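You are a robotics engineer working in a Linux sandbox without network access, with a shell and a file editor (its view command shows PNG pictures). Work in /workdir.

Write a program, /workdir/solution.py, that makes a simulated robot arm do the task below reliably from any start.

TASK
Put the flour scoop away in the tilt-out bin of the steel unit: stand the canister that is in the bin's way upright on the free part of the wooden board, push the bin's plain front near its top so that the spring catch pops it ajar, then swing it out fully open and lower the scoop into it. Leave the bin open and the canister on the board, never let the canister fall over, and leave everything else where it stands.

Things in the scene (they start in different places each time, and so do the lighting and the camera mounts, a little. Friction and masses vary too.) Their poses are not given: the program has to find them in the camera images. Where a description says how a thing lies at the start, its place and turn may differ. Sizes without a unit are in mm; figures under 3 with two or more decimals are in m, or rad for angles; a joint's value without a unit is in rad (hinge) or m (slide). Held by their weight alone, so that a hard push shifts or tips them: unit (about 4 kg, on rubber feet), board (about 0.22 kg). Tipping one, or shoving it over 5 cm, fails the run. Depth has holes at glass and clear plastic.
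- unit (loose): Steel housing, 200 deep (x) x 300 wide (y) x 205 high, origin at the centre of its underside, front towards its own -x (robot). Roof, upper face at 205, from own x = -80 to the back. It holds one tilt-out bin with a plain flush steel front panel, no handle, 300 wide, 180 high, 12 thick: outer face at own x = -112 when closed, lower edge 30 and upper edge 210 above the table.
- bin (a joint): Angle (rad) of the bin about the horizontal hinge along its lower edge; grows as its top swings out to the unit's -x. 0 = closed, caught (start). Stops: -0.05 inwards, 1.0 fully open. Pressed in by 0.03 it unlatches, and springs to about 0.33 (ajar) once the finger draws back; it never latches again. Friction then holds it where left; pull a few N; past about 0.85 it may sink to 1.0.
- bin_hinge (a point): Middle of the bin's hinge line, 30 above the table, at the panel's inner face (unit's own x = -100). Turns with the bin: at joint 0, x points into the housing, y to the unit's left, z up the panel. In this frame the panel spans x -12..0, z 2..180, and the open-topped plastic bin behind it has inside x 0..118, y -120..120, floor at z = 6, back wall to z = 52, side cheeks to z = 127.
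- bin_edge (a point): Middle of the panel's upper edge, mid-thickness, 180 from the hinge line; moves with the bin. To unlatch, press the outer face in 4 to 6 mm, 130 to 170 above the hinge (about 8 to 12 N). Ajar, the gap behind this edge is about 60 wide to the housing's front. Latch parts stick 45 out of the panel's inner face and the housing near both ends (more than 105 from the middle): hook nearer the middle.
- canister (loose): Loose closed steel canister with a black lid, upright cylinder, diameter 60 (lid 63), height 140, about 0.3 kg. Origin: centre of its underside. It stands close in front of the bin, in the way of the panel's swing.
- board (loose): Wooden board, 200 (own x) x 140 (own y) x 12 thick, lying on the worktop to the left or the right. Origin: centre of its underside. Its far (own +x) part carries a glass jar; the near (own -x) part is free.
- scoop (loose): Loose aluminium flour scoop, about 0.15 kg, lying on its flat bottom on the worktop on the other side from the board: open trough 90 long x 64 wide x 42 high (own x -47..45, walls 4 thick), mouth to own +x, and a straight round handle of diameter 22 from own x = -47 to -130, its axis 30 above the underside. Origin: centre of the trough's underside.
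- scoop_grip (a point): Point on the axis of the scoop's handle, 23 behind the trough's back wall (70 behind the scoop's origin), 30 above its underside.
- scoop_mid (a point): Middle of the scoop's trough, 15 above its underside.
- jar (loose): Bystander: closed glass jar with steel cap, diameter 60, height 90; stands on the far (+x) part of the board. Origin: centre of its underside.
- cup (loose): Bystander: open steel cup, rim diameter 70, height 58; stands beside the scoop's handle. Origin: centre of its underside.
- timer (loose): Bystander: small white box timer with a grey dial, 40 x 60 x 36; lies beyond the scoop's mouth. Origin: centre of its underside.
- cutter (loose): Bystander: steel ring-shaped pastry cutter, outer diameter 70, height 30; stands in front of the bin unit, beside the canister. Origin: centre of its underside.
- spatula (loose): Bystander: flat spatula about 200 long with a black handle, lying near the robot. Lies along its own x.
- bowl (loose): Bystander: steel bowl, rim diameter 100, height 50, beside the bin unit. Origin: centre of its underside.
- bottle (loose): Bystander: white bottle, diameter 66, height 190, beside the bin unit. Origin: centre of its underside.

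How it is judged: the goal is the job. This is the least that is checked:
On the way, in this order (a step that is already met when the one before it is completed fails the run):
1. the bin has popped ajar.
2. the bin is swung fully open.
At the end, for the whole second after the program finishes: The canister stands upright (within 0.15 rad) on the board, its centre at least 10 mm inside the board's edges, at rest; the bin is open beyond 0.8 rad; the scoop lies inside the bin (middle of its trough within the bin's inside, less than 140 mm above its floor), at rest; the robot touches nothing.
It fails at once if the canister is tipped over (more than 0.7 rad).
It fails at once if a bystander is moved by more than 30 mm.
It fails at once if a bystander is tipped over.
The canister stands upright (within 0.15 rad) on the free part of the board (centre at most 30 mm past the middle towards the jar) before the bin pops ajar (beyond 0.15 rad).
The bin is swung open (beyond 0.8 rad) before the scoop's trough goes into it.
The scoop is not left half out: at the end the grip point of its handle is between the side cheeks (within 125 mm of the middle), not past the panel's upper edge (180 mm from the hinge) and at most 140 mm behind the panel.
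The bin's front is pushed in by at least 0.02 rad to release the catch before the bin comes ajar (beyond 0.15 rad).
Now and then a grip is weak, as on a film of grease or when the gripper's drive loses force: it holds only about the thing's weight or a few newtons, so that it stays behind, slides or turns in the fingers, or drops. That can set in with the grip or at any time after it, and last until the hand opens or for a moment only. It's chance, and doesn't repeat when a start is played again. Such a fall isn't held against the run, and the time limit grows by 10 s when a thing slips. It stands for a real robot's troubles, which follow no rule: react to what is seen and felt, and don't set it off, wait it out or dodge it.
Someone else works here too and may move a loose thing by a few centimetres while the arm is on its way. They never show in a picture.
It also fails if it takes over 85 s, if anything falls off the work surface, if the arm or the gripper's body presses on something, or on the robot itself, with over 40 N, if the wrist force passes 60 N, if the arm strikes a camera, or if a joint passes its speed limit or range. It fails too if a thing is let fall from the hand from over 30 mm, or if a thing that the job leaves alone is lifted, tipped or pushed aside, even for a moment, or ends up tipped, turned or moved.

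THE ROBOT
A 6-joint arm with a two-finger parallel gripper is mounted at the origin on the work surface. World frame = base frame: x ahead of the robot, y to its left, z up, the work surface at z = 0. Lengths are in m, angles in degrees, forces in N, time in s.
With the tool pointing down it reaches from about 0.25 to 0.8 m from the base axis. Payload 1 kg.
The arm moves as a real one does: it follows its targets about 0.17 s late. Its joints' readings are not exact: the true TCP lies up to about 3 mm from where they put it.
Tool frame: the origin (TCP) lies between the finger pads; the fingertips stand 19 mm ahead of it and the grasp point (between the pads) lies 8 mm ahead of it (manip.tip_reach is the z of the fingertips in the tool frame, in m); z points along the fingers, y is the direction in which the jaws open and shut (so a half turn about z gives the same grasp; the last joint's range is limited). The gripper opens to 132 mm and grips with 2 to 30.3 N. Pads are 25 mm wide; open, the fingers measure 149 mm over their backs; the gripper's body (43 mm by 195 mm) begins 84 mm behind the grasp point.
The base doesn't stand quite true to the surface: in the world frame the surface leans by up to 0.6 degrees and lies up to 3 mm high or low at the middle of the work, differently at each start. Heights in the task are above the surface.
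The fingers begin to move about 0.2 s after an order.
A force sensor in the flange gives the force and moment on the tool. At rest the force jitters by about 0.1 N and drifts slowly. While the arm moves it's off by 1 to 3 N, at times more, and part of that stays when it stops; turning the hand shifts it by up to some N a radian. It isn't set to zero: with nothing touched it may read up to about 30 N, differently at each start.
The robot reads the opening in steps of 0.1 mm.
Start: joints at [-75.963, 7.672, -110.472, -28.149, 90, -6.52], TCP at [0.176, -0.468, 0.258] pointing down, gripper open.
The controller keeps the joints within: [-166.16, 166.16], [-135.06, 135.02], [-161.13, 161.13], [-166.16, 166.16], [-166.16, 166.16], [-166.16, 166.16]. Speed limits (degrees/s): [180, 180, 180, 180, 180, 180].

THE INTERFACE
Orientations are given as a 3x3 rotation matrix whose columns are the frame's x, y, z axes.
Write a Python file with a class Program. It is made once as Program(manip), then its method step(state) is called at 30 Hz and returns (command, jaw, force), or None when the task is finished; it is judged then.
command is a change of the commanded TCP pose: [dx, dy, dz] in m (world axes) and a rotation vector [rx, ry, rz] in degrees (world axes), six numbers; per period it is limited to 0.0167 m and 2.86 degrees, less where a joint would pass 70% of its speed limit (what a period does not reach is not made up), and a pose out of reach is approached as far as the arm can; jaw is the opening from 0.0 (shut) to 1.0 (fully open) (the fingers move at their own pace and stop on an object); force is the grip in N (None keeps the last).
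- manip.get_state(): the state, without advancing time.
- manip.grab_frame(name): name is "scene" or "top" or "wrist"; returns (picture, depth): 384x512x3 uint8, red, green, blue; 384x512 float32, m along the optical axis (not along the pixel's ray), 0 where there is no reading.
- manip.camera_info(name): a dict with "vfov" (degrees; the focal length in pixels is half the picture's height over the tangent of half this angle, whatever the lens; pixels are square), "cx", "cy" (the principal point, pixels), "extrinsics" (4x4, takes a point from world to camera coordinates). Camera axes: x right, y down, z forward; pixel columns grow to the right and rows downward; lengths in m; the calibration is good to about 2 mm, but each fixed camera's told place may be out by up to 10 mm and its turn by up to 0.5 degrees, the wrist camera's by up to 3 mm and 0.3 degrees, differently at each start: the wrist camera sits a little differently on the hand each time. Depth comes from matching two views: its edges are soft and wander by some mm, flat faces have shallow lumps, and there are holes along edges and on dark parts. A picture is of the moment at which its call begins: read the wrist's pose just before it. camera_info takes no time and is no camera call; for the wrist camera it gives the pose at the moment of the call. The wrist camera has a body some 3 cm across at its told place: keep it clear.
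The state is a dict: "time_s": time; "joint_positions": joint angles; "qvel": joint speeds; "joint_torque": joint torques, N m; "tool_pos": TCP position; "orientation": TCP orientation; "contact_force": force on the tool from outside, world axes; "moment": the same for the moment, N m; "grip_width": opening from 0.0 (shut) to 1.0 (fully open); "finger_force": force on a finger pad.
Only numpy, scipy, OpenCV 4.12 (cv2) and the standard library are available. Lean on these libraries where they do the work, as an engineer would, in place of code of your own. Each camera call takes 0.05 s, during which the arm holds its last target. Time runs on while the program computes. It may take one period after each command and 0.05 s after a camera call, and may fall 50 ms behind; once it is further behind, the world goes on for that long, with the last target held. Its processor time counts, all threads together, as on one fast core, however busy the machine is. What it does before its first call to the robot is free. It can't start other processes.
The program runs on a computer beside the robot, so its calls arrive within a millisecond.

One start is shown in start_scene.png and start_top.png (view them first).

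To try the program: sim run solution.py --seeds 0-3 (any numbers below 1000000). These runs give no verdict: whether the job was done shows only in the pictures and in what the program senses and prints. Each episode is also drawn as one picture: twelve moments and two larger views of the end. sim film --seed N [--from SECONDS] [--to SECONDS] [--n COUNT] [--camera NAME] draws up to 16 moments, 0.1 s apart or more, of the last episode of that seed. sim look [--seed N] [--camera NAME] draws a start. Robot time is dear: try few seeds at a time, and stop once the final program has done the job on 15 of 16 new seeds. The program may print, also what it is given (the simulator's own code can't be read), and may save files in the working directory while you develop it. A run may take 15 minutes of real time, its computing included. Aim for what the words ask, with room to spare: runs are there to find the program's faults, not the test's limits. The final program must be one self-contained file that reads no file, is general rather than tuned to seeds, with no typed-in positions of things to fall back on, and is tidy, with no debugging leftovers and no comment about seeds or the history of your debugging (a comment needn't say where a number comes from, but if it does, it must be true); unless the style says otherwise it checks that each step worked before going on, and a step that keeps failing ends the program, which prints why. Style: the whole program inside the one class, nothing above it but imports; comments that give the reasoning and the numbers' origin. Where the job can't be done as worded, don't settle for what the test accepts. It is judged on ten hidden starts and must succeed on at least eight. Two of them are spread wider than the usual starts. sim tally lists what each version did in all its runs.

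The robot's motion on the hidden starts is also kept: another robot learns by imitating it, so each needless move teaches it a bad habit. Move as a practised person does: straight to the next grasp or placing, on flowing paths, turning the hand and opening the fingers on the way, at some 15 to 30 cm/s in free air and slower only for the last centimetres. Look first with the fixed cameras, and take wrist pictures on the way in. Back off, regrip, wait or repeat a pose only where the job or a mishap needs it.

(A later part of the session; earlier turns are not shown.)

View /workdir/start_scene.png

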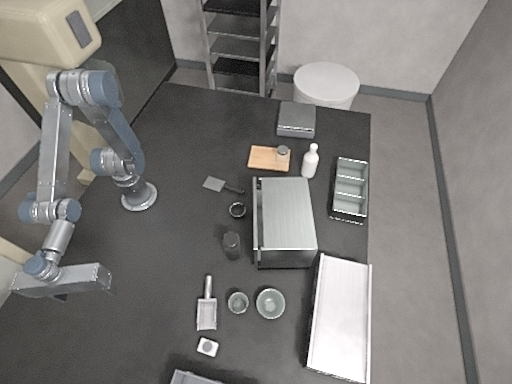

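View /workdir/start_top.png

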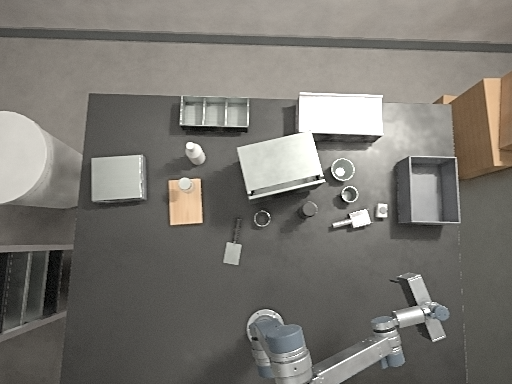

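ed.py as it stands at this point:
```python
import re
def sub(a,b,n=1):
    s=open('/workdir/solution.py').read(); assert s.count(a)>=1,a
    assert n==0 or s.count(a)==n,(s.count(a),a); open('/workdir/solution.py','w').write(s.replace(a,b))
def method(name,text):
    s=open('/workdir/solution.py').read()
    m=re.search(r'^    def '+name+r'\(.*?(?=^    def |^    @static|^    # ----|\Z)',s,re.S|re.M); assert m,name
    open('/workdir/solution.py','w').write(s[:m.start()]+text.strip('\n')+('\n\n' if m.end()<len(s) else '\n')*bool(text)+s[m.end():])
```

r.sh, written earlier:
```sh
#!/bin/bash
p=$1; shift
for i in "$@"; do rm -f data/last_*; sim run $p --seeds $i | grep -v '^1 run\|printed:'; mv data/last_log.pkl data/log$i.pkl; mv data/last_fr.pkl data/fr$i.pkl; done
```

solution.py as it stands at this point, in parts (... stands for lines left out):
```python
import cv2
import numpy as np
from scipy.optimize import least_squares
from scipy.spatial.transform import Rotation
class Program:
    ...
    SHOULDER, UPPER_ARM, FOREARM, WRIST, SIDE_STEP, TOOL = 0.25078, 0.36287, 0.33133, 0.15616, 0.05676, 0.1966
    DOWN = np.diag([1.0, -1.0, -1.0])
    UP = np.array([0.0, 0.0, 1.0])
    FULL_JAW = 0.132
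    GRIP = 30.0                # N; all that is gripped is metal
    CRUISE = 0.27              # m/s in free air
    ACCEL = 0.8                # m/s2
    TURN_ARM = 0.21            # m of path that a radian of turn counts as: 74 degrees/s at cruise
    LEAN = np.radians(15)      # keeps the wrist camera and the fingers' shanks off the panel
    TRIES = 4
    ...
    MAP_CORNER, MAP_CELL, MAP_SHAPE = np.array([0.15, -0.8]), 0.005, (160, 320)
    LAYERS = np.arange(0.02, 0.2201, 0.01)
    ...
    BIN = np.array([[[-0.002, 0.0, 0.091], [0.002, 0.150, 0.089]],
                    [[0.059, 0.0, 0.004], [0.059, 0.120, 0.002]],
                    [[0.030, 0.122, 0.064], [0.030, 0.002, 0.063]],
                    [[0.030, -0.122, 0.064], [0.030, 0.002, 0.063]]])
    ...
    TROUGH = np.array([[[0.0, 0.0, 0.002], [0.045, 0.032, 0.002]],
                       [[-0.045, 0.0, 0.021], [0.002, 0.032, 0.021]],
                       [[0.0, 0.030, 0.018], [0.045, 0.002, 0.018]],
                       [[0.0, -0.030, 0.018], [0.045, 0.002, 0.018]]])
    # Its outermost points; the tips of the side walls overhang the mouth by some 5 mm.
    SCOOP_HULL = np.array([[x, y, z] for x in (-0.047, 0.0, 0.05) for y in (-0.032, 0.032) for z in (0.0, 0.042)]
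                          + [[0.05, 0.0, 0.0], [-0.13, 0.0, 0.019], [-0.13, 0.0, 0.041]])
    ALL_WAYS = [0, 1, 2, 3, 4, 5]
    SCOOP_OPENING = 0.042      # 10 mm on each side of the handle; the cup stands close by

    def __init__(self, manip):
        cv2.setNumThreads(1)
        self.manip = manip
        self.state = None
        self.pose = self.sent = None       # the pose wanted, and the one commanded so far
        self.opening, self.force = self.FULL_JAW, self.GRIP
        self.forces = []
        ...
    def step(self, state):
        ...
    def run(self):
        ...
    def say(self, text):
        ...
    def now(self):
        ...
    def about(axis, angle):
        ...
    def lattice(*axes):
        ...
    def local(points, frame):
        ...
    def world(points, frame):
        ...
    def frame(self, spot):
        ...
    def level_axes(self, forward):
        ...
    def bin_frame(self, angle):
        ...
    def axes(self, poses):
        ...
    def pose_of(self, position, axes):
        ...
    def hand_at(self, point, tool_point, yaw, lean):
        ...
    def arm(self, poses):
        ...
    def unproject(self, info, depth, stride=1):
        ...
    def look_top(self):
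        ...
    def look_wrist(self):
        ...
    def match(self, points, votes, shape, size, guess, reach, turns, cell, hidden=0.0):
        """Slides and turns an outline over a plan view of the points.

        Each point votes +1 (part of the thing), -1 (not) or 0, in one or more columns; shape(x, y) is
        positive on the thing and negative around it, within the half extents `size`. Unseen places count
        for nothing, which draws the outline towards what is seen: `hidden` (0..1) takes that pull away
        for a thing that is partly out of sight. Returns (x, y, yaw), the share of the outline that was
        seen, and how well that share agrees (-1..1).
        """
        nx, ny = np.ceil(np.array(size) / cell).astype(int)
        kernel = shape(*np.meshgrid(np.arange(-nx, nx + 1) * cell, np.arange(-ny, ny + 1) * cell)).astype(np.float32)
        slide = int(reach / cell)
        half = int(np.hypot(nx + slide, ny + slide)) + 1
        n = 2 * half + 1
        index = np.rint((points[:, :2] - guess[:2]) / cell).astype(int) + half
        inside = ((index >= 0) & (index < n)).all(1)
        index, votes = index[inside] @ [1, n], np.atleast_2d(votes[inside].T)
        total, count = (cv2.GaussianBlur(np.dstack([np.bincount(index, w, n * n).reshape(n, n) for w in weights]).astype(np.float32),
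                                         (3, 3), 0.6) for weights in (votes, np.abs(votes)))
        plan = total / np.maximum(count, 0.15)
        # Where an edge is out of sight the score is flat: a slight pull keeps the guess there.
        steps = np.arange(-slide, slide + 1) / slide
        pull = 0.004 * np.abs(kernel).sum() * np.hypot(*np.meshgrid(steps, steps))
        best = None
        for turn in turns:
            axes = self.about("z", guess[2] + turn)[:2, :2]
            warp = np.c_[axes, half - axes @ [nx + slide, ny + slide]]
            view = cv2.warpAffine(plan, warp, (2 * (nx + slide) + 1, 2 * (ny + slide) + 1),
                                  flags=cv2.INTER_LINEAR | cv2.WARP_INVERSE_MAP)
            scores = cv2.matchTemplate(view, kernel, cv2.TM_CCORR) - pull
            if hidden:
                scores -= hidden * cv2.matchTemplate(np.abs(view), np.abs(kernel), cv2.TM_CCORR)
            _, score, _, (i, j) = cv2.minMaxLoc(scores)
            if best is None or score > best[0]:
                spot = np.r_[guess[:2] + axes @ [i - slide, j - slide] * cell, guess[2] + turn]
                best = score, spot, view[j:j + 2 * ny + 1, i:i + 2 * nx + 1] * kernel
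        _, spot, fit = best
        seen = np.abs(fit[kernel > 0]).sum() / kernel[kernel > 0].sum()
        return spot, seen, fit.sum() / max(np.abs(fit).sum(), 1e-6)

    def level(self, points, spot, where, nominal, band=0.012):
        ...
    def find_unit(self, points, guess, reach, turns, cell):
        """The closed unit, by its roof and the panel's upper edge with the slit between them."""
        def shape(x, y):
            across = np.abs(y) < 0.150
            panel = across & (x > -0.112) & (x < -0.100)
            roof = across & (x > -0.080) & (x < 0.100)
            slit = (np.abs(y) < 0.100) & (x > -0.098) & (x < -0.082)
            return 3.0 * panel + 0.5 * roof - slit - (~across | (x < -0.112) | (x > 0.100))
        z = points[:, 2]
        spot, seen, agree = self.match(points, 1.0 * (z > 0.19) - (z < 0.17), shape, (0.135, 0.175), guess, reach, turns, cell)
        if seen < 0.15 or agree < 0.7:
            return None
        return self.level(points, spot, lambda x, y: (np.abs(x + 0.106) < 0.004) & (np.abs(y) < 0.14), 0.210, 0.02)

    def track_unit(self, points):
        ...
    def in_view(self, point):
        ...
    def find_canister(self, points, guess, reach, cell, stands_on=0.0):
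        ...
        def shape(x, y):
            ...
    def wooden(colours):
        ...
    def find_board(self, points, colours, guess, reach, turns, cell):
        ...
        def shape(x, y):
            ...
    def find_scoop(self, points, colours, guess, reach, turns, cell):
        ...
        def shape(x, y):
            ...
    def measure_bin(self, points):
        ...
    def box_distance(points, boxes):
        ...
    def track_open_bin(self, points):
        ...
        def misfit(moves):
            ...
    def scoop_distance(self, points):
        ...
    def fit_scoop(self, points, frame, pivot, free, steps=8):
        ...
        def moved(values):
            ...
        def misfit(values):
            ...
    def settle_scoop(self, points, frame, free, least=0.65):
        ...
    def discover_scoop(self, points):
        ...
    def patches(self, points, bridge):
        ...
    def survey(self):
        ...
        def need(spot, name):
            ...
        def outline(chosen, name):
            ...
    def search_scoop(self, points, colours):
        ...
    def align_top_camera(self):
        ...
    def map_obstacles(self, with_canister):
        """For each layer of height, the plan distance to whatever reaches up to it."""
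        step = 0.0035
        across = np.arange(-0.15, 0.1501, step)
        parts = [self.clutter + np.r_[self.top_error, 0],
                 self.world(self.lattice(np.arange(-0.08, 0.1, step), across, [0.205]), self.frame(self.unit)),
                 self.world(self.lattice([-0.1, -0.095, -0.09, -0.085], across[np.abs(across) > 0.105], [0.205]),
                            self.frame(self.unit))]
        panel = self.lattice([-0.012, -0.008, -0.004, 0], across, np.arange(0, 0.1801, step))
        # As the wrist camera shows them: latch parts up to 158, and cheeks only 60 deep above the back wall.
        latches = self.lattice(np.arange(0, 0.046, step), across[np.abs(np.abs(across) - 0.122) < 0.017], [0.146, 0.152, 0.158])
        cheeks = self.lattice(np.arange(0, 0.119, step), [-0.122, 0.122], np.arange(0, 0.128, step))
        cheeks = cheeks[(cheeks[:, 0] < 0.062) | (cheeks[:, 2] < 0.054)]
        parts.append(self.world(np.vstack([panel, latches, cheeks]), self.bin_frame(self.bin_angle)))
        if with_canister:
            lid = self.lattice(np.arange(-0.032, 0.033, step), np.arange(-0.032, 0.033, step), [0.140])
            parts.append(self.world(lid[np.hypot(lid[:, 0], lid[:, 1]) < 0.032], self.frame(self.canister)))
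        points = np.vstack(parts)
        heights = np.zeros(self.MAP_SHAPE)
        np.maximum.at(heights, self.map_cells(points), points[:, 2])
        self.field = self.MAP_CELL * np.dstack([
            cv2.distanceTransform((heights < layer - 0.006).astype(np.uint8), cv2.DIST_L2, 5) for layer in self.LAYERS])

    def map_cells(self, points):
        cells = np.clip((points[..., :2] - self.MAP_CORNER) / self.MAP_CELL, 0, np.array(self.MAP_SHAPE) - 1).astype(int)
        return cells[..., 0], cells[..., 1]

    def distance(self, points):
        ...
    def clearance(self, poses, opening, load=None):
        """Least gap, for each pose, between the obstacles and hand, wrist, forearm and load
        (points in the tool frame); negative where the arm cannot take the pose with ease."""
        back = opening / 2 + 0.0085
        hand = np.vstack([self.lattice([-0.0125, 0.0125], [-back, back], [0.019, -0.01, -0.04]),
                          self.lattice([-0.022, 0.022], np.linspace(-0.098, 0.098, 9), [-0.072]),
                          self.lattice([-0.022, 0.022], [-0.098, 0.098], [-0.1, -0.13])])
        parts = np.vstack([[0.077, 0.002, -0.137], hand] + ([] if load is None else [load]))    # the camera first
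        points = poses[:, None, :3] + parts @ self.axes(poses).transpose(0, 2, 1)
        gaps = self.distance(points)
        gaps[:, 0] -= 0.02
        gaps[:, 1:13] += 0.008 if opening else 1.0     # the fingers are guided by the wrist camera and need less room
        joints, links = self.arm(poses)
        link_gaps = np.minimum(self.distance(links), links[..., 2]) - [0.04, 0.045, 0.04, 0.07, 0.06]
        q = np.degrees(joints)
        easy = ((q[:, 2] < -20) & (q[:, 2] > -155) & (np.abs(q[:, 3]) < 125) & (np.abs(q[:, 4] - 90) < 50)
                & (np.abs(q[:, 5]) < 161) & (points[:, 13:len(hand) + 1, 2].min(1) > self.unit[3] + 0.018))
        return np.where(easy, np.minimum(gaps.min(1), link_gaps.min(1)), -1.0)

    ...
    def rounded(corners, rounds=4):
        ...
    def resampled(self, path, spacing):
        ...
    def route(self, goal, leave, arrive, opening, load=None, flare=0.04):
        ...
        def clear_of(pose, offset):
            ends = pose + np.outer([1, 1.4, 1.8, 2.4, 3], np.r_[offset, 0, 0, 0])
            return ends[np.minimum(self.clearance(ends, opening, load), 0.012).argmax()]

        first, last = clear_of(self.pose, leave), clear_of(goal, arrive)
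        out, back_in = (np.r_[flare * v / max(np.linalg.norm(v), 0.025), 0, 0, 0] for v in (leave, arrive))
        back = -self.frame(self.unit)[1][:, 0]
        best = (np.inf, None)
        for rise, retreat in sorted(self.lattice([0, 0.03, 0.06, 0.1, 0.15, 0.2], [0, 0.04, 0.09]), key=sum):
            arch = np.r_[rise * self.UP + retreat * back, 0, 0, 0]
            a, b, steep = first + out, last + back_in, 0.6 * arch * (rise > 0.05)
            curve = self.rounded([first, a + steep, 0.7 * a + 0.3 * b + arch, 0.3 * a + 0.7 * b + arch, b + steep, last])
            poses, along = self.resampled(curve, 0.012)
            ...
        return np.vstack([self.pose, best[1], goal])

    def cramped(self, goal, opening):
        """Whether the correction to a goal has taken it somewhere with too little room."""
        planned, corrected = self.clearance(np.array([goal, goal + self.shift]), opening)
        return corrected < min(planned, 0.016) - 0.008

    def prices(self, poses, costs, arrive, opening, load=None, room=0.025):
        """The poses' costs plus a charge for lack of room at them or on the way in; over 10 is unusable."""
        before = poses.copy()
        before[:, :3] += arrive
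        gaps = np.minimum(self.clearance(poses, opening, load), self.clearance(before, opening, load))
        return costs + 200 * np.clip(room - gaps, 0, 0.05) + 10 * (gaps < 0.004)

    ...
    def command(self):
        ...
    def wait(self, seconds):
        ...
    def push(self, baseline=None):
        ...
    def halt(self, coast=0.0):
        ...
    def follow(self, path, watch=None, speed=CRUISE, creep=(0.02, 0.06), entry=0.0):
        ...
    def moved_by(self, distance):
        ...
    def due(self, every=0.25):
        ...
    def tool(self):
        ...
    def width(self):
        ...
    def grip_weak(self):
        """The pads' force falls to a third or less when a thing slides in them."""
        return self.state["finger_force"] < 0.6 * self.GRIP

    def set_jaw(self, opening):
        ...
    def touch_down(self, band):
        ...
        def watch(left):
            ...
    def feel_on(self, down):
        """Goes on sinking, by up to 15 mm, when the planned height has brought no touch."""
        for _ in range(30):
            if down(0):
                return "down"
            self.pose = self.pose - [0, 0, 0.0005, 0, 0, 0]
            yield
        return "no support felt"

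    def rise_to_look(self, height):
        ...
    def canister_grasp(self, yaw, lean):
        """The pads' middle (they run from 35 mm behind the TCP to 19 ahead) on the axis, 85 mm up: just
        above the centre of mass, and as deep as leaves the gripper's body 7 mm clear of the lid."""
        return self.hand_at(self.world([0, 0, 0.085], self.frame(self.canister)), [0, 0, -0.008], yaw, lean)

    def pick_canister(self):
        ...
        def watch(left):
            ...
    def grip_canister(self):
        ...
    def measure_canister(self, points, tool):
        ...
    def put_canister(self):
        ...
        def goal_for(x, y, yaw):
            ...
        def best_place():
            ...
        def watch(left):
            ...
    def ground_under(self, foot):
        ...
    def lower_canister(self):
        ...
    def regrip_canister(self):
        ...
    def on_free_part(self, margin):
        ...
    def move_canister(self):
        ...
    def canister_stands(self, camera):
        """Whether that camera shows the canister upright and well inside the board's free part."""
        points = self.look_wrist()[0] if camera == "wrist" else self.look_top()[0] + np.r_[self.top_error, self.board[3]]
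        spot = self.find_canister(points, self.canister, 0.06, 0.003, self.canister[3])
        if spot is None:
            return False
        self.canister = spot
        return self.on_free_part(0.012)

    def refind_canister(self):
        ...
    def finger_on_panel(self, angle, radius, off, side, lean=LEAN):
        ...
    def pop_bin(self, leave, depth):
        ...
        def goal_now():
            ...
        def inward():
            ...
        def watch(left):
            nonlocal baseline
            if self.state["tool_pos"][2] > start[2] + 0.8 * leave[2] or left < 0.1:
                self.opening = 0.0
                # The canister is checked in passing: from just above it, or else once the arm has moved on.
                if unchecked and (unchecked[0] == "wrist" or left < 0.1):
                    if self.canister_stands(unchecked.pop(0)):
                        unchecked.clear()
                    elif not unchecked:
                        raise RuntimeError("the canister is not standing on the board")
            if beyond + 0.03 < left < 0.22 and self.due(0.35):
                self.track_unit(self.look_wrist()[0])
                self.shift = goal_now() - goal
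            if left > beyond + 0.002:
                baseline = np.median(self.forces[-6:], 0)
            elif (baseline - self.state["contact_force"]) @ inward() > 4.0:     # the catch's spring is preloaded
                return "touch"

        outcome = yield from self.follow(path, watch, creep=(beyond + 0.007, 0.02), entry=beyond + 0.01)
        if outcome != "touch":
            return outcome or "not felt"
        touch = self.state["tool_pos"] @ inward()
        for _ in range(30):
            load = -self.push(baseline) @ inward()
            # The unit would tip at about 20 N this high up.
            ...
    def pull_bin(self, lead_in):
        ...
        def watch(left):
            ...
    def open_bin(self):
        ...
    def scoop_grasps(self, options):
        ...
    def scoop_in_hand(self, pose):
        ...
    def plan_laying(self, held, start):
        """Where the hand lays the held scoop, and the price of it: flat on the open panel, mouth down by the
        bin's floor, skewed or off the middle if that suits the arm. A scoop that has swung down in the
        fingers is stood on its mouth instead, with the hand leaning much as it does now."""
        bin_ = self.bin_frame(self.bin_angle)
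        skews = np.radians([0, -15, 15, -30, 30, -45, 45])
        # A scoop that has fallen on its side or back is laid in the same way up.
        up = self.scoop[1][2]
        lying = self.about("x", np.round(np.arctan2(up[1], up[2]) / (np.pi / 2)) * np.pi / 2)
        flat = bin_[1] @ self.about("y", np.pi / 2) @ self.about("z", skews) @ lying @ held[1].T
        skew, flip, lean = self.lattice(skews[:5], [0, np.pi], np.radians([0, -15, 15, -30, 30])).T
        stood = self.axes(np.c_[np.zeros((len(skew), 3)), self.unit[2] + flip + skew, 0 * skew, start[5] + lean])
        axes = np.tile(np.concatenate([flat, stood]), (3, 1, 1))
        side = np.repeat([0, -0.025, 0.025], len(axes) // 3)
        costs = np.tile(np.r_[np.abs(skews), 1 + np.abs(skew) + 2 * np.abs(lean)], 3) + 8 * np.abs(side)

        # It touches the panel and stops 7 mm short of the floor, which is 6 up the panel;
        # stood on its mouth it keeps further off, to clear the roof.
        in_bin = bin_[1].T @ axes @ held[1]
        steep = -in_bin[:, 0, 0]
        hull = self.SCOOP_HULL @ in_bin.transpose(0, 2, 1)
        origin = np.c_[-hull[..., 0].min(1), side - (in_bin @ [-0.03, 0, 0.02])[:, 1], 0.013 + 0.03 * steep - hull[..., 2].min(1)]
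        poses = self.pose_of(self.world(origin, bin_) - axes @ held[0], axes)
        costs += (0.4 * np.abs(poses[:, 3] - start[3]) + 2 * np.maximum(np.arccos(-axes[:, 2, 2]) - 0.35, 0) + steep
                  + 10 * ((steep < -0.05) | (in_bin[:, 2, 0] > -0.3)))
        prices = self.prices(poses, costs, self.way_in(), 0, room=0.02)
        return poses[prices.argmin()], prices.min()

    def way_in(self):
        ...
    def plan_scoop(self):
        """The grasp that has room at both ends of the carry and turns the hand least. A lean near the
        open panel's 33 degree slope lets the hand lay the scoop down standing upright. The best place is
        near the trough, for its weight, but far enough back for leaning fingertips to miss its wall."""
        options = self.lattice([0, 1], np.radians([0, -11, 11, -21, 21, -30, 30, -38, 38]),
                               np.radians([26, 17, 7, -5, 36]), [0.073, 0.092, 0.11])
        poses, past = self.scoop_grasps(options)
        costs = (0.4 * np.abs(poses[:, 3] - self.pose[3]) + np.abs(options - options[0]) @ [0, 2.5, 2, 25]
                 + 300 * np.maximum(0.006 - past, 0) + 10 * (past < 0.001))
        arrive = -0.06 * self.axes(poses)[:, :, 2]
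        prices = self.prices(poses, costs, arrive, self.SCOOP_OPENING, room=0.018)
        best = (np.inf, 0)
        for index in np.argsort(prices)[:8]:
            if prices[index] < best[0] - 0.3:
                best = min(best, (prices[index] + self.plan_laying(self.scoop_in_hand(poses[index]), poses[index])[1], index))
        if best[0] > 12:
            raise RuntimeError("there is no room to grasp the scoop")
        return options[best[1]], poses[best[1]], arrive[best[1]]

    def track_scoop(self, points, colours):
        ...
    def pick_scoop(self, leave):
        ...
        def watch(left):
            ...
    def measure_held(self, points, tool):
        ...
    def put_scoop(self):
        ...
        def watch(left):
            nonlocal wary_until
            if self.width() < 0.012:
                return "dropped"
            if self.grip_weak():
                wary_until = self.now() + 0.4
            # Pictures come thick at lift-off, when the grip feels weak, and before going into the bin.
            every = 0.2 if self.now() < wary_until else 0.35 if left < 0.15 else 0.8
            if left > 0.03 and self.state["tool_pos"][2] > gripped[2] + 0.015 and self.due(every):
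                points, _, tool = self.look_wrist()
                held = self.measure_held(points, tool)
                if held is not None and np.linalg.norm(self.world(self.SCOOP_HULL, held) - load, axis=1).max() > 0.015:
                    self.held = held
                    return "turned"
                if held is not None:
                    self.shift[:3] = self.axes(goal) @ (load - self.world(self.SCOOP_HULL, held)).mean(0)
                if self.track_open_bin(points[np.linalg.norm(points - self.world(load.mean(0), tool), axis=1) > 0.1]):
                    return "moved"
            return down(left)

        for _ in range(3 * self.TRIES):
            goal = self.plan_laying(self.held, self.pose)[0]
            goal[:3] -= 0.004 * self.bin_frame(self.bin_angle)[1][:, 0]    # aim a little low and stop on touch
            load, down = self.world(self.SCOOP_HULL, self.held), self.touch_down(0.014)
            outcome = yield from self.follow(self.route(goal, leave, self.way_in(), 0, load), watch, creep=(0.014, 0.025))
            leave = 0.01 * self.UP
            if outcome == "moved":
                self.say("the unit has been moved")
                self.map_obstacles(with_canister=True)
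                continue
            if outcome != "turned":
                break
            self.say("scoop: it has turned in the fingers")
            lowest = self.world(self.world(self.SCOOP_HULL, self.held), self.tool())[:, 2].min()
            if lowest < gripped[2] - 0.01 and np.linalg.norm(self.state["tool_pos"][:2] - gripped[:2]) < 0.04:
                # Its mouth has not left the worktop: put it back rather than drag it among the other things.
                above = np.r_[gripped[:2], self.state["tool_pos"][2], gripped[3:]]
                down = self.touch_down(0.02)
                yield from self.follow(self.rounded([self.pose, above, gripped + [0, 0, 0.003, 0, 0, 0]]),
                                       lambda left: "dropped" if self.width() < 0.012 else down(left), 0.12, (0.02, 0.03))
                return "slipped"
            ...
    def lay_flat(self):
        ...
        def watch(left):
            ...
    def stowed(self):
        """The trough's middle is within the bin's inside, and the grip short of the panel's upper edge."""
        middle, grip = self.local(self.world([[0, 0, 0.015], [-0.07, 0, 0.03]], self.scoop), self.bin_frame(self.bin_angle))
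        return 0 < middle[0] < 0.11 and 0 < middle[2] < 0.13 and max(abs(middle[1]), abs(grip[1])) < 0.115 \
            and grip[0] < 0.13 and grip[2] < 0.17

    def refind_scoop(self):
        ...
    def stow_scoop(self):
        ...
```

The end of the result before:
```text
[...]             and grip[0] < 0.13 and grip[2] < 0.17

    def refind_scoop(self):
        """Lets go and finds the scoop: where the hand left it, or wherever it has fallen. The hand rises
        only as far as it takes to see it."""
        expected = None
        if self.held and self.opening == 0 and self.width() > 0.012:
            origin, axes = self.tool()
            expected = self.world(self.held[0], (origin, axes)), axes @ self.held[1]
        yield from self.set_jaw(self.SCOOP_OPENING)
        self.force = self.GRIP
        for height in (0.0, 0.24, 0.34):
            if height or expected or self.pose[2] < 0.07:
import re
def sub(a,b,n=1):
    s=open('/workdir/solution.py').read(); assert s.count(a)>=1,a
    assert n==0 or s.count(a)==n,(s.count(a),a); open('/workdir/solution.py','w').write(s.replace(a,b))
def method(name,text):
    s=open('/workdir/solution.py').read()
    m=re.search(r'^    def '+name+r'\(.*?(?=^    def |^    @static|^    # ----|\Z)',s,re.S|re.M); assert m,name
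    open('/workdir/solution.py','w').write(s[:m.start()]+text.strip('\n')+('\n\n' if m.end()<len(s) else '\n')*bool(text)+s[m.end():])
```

```bash
cd /workdir && sed -n 1298,1331p solution.py; awk 'length>120{print FILENAME": "FNR": "length}' solution.py; cat r.sh; cat dev.py | head -60
```

```text
        self.force = self.GRIP
        for height in (0.0, 0.24, 0.34):
            if height or expected or self.pose[2] < 0.07:
                yield from self.rise_to_look(height)
            else:
                yield from self.wait(0.2)                              # for the fallen scoop to come to rest
            points = self.look_wrist()[0]
            found = expected and self.settle_scoop(points[self.distance(points) > 0.005], expected, self.ALL_WAYS, 0.85)
            found = found or self.discover_scoop(points)
            if found:
                break
        else:
            points, colours = self.look_top()
            found = self.search_scoop(points + np.r_[self.top_error, 0], colours)
        if not found:
            raise RuntimeError("the scoop is lost from sight")
        self.scoop = found

    def stow_scoop(self):
        self.align_top_camera()
        self.scoop = self.scoop[0] + np.r_[self.top_error, self.unit[3]], self.scoop[1]
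        self.map_obstacles(with_canister=True)
        leave = 0.035 * self.UP + 0.01 * self.frame(self.unit)[1][:, 0]     # off the panel
        for _ in range(self.TRIES + 1):
            outcome = (yield from self.pick_scoop(leave)) or (yield from self.put_scoop())
            leave = np.zeros(3)
            if outcome:
                self.say(f"scoop: {outcome}")
            if outcome != "moved":
                yield from self.refind_scoop()
                if self.stowed():
                    self.say("the scoop is in the bin")
                    return
        raise RuntimeError("the scoop could not be laid in the bin")
solution.py: 230: 133
solution.py: 268: 127
solution.py: 521: 128
solution.py: 535: 121
solution.py: 590: 121
solution.py: 947: 121
solution.py: 1113: 130
solution.py: 1138: 126
solution.py: 1231: 122
solution.py: 1246: 122
solution.py: 1286: 124
#!/bin/bash
p=$1; shift
for i in "$@"; do rm -f data/last_*; sim run $p --seeds $i | grep -v '^1 run\|printed:'; mv data/last_log.pkl data/log$i.pkl; mv data/last_fr.pkl data/fr$i.pkl; done
import sys,pickle,os,time,traceback
sys.path.insert(0,'/workdir')
import numpy as np
ns={};exec(compile(open('/workdir/solution.py').read(),'solution.py','exec'),ns)
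class Rec:
    def __init__(s,m): s.m=m; s.tip_reach=m.tip_reach; s.fr=[]
    def get_state(s): return s.m.get_state()
    def camera_info(s,n): return s.m.camera_info(n)
    def grab_frame(s,n):
        a=(n,s.m.get_state(),s.m.camera_info(n)); r=s.m.grab_frame(n); s.fr.append(a+tuple(r)); return r
class Base(ns['Program']):
    def __init__(s,m): s.rec=Rec(m); super().__init__(s.rec); s.log=[]; s.ev=[]
    def match(s,*a):
        r=super().match(*a); s.ev.append((s.now(),sys._getframe(1).f_code.co_name,r[0].round(4),round(float(r[1]),2),round(float(r[2]),2))); return r
    def measure_bin(s,p):
        r=super().measure_bin(p); s.ev.append((s.now(),'bin',r)); return r
    def measure_held(s,p,t):
        r=super().measure_held(p,t); s.ev.append((s.now(),'held',None if r is None else (((s.world([-.073,0,.03],r))*1000).round(1),round(float(np.degrees(np.arctan2(r[1][2,0],abs(r[1][0,0])))),1)))); return r
    def fit_scoop(s,*a):
        r=super().fit_scoop(*a); f=sys._getframe(1).f_code.co_name
        if f!='measure_held': s.ev.append((s.now(),f,r[0][0].round(4),np.degrees(ns['Rotation'].from_matrix(r[0][1]).as_euler('ZYX')).round(1),round(r[1],2)))
        return r
    def where(s):
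        g=s.job;n=[]
        while g is not None and hasattr(g,'gi_code'): n.append(g.gi_code.co_name); g=g.gi_yieldfrom
        return '/'.join(n[2:])
    def step(s,st):
        try: r=super().step(st)
        except Exception: traceback.print_exc(file=sys.stdout); r=None
        s.log.append((st,s.sent.copy(),s.opening,s.where(),None if s.unit is None else s.unit.copy()))
        if r is None or len(s.log)%30==0: pickle.dump((s.log,s.ev),open('/workdir/data/last_log.pkl','wb')) if r is None else None
        if r is None: pickle.dump(s.rec.fr[-45:],open('/workdir/data/last_fr.pkl','wb'))
        return r
class Program(Base): pass
```

```bash
cd /workdir && cp solution.py bak_pre_tidy.py && cat > tidy.py <<'EOF'
from ed import *
sub('''        total, count = (cv2.GaussianBlur(np.dstack([np.bincount(index, w, n * n).reshape(n, n) for w in weights]).astype(np.float32),
                                         (3, 3), 0.6) for weights in (votes, np.abs(votes)))
''','''        sums = (np.dstack([np.bincount(index, w, n * n).reshape(n, n) for w in ws]) for ws in (votes, np.abs(votes)))
        total, count = (cv2.GaussianBlur(grid.astype(np.float32), (3, 3), 0.6) for grid in sums)
''')
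sub('''        z = points[:, 2]
        spot, seen, agree = self.match(points, 1.0 * (z > 0.19) - (z < 0.17), shape, (0.135, 0.175), guess, reach, turns, cell)
''','''        votes = 1.0 * (points[:, 2] > 0.19) - (points[:, 2] < 0.17)
        spot, seen, agree = self.match(points, votes, shape, (0.135, 0.175), guess, reach, turns, cell)
''')
sub('''        latches = self.lattice(np.arange(0, 0.046, step), across[np.abs(np.abs(across) - 0.122) < 0.017], [0.146, 0.152, 0.158])
''','''        ends = across[np.abs(np.abs(across) - 0.122) < 0.017]
        latches = self.lattice(np.arange(0, 0.046, step), ends, [0.146, 0.152, 0.158])
''')
sub('''        cells = np.clip((points[..., :2] - self.MAP_CORNER) / self.MAP_CELL, 0, np.array(self.MAP_SHAPE) - 1).astype(int)
''','''        cells = (points[..., :2] - self.MAP_CORNER) / self.MAP_CELL
        cells = np.clip(cells, 0, np.array(self.MAP_SHAPE) - 1).astype(int)
''')
sub('''            curve = self.rounded([first, a + steep, 0.7 * a + 0.3 * b + arch, 0.3 * a + 0.7 * b + arch, b + steep, last])
''','''            crown = [0.7 * a + 0.3 * b + arch, 0.3 * a + 0.7 * b + arch]
            curve = self.rounded([first, a + steep, *crown, b + steep, last])
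''')
sub('''        points = self.look_wrist()[0] if camera == "wrist" else self.look_top()[0] + np.r_[self.top_error, self.board[3]]
''','''        if camera == "wrist":
            points = self.look_wrist()[0]
        else:
            points = self.look_top()[0] + np.r_[self.top_error, self.board[3]]
''')
sub('''        origin = np.c_[-hull[..., 0].min(1), side - (in_bin @ [-0.03, 0, 0.02])[:, 1], 0.013 + 0.03 * steep - hull[..., 2].min(1)]
''','''        origin = np.c_[-hull[..., 0].min(1), side - (in_bin @ [-0.03, 0, 0.02])[:, 1],
                       0.013 + 0.03 * steep - hull[..., 2].min(1)]
''')
sub('''                best = min(best, (prices[index] + self.plan_laying(self.scoop_in_hand(poses[index]), poses[index])[1], index))
''','''                laying = self.plan_laying(self.scoop_in_hand(poses[index]), poses[index])[1]
                best = min(best, (prices[index] + laying, index))
''')
sub('''            outcome = yield from self.follow(self.route(goal, leave, self.way_in(), 0, load), watch, creep=(0.014, 0.025))
''','''            path = self.route(goal, leave, self.way_in(), 0, load)
            outcome = yield from self.follow(path, watch, creep=(0.014, 0.025))
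''')
sub('''                yield from self.follow(self.rounded([self.pose, above, gripped + [0, 0, 0.003, 0, 0, 0]]),
                                       lambda left: "dropped" if self.width() < 0.012 else down(left), 0.12, (0.02, 0.03))
''','''                path = self.rounded([self.pose, above, gripped + [0, 0, 0.003, 0, 0, 0]])
                yield from self.follow(path, lambda left: "dropped" if self.width() < 0.012 else down(left),
                                       speed=0.12, creep=(0.02, 0.03))
''')
sub('''        middle, grip = self.local(self.world([[0, 0, 0.015], [-0.07, 0, 0.03]], self.scoop), self.bin_frame(self.bin_angle))
        return 0 < middle[0] < 0.11 and 0 < middle[2] < 0.13 and max(abs(middle[1]), abs(grip[1])) < 0.115 \\
            and grip[0] < 0.13 and grip[2] < 0.17
''','''        marks = self.world([[0, 0, 0.015], [-0.07, 0, 0.03]], self.scoop)
        middle, grip = self.local(marks, self.bin_frame(self.bin_angle))
        return (0 < middle[0] < 0.11 and 0 < middle[2] < 0.13 and max(abs(middle[1]), abs(grip[1])) < 0.115
                and grip[0] < 0.13 and grip[2] < 0.17)
''')
sub("falls to a third or less when","falls to about a third or less when")
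sub('''85 mm up: just
        above the centre of mass, and as deep''','''85 mm up: a
        little above its middle, and as deep''')
sub("# The unit would tip at about 20 N this high up.","# The unit would tip at about 20 N: some 40 N of weight 100 mm from its back edge, pushed 185 mm up.")
sub('''        (points in the tool frame); negative where the arm cannot take the pose with ease."""''',
'''        (points in the tool frame); negative where the arm cannot take the pose with ease.
        An opening of 0 leaves the fingers out."""''')
sub('''    ALL_WAYS = [0, 1, 2, 3, 4, 5]
    SCOOP_OPENING = 0.042      # 10 mm on each side of the handle; the cup stands close by
''','''    SCOOP_OPENING = 0.042      # 10 mm on each side of the handle; the cup stands close by
    ALL_WAYS = [0, 1, 2, 3, 4, 5]      # a fit that is free in all three turns and three shifts
''')
sub("def prices(self, poses, costs, arrive, opening, load=None, room=0.025):","def prices(self, poses, costs, arrive, opening, room=0.025):")
sub("gaps = np.minimum(self.clearance(poses, opening, load), self.clearance(before, opening, load))","gaps = np.minimum(self.clearance(poses, opening), self.clearance(before, opening))")
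sub('''            if down(0):
                return "down"
            self.pose = self.pose - [0, 0, 0.0005, 0, 0, 0]
            yield
        return "no support felt"
''','''            if down(0):
                return
            self.pose = self.pose - [0, 0, 0.0005, 0, 0, 0]
            yield
''')
EOF
python3 tidy.py && awk 'length>120{print FNR": "length}' solution.py; python3 -m pyflakes solution.py 2>&1 | head; python3 -c "import solution"; sim run solution.py --seeds 100-103
```

```text
seed 100: ran (24.42 s, 0.21 s of it while the program computed)
  peaks (forces smoothed over 0.04 s; joint_speed as a share of its limit): {'wrist_N': 11.69, 'joint_speed': 0.31}
  printed:
      7.7 s: the canister is on the board
     14.0 s: the bin stands at 0.99 rad
     23.1 s: the scoop is in the bin
     23.1 s: done
seed 101: ran (24.01 s, 0.21 s of it while the program computed)
  peaks (forces smoothed over 0.04 s; joint_speed as a share of its limit): {'wrist_N': 12.17, 'joint_speed': 0.32}
  printed:
      8.0 s: the canister is on the board
     14.9 s: the bin stands at 0.98 rad
     22.7 s: the scoop is in the bin
     22.7 s: done
seed 102: ran (24.69 s, 0.23 s of it while the program computed)
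  peaks (forces smoothed over 0.04 s; joint_speed as a share of its limit): {'wrist_N': 11.84, 'joint_speed': 0.26}
  printed:
      4.9 s: canister: slipping
      8.7 s: the canister is on the board
     15.1 s: the bin stands at 0.98 rad
     23.4 s: the scoop is in the bin
     23.4 s: done
seed 103: ran (24.95 s, 0.27 s of it while the program computed)
  peaks (forces smoothed over 0.04 s; joint_speed as a share of its limit): {'wrist_N': 11.43, 'joint_speed': 0.44}
  printed:
      8.3 s: the canister is on the board
     15.0 s: the bin stands at 0.98 rad
     23.6 s: the scoop is in the bin
     23.6 s: done
seed 100 drawn, picture: /workdir/pics/film_93_100.png
seed 101 drawn, picture: /workdir/pics/film_93_101.png
seed 102 drawn, picture: /workdir/pics/film_93_102.png
seed 103 drawn, picture: /workdir/pics/film_93_103.png
4 run
```

```bash
cd /workdir && cat ov.py; python3 ov.py 100 101 102 103
```

View /workdir/pics/film_93_102.png

View /workdir/o.png

```text
import cv2,sys,glob,numpy as np,subprocess,re,os,pickle
r=[]
for s in sys.argv[1:]:
    f=max(glob.glob(f'pics/film_*_{s}.png'),key=lambda n:int(n.split('_')[1]));I=cv2.imread(f)[675:]
    if os.path.exists(f'data/d{s}.pkl'): A=pickle.load(open(f'data/d{s}.pkl','rb'))['top'][1][...,::-1]
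    else: A=cv2.imread(re.search(r'/\S+png',subprocess.run(['sim','look','--seed',s,'--camera','top'],capture_output=True,text=True).stdout)[0])
    E=I[:,600:];A=cv2.resize(A,E.shape[1::-1],interpolation=cv2.INTER_CUBIC);a,e=[cv2.cvtColor(x,cv2.COLOR_BGR2GRAY) for x in (A,E)]
    sift=cv2.SIFT_create();(k1,d1),(k2,d2)=[sift.detectAndCompute(x,None) for x in (a,e)];m=[p for p,q in cv2.BFMatcher().knnMatch(d1,d2,k=2) if p.distance<.75*q.distance]
    H=cv2.findHomography(np.float32([k1[p.queryIdx].pt for p in m]),np.float32([k2[p.trainIdx].pt for p in m]),cv2.RANSAC,1.5)[0];a=cv2.warpPerspective(a,H,a.shape[::-1])
    O=np.dstack([e,e,a])[100:330,130:510]
    I=np.hstack([cv2.resize(I[:,:600],(400,300),interpolation=cv2.INTER_AREA),cv2.resize(O,(570,345),interpolation=cv2.INTER_CUBIC)[:300+45][22:322]]);cv2.putText(I,s,(410,30),0,1,(0,255,255),2);r.append(I)
while len(r)%2:r.append(r[0]*0)
cv2.imwrite('o.png',np.vstack([np.hstack(r[i:i+2]) for i in range(0,len(r),2)]))
```

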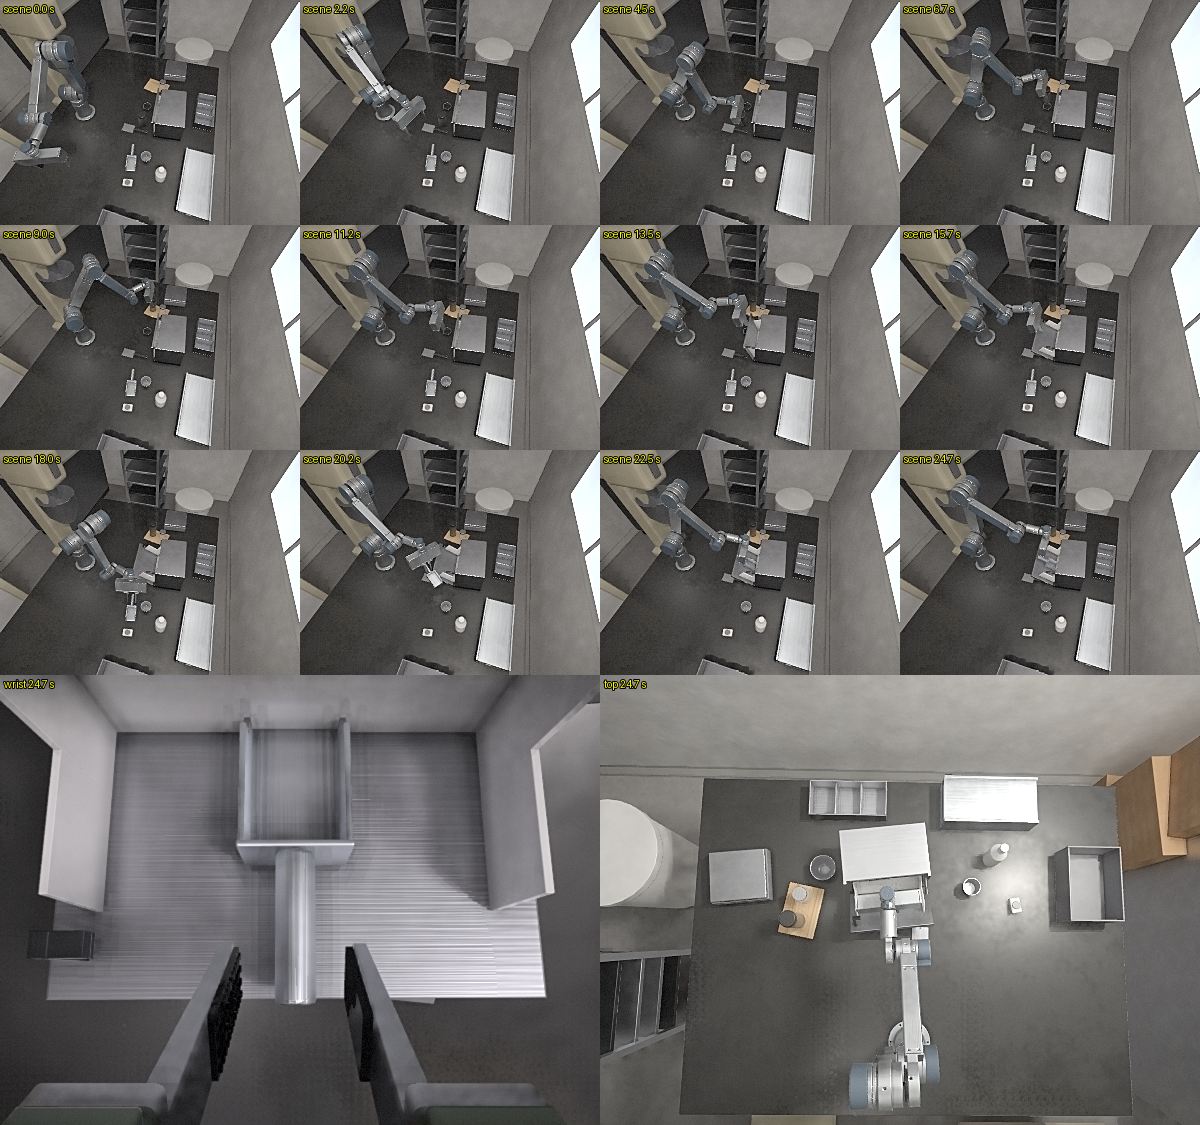

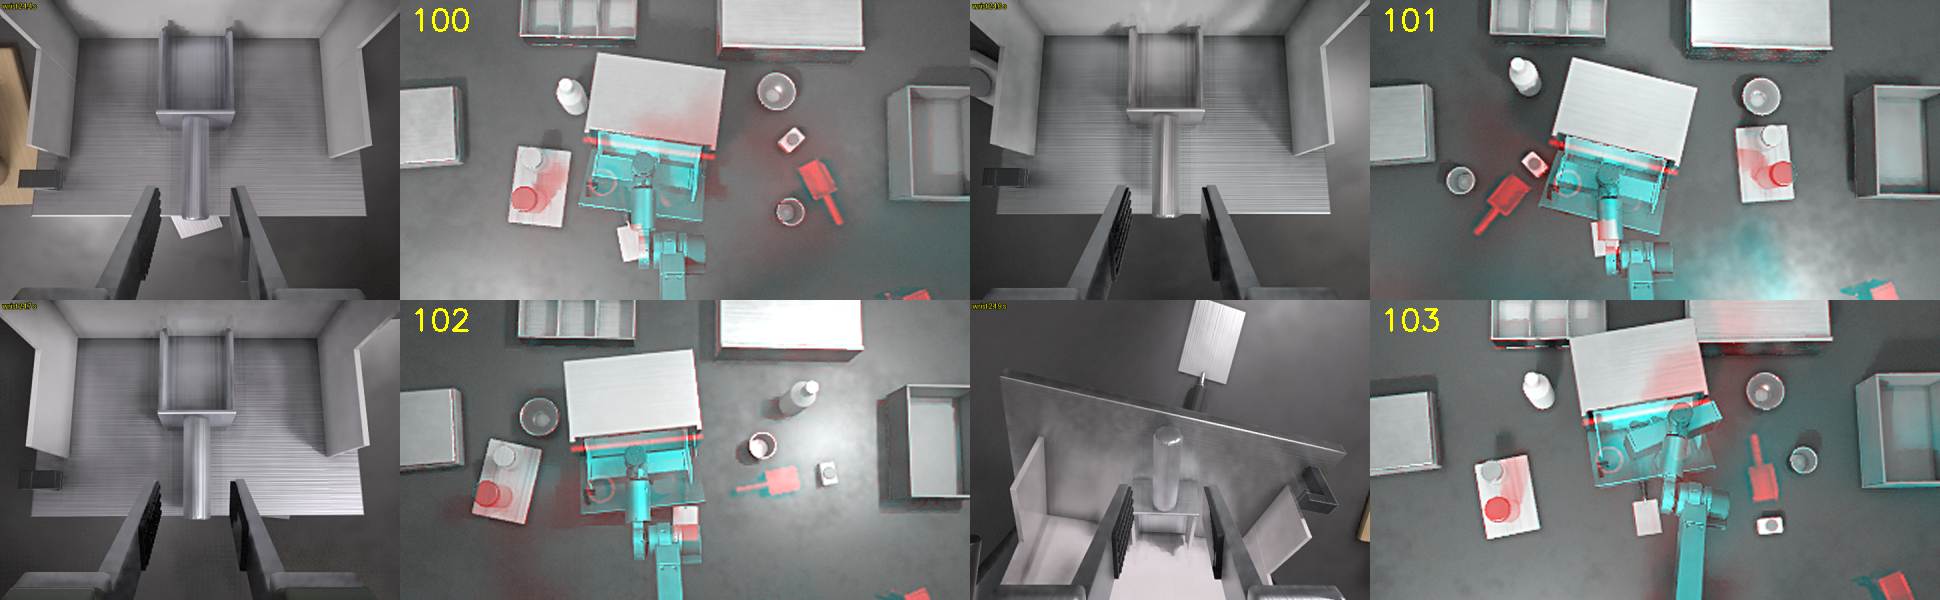

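```bash
cd /workdir && sim film --seed 102 --from 4.2 --to 8.7 --n 12 --camera wrist; sim film --seed 102 --from 0 --to 9.5 --n 2 --camera top; ls -t pics | head -4
```

```text
picture: /workdir/pics/part_5_102.png
picture: /workdir/pics/part_6_102.png
part_6_102.png
part_5_102.png
look_4.png
look_3.png
```

View /workdir/pics/part_5_102.png

View /workdir/pics/part_6_102.png

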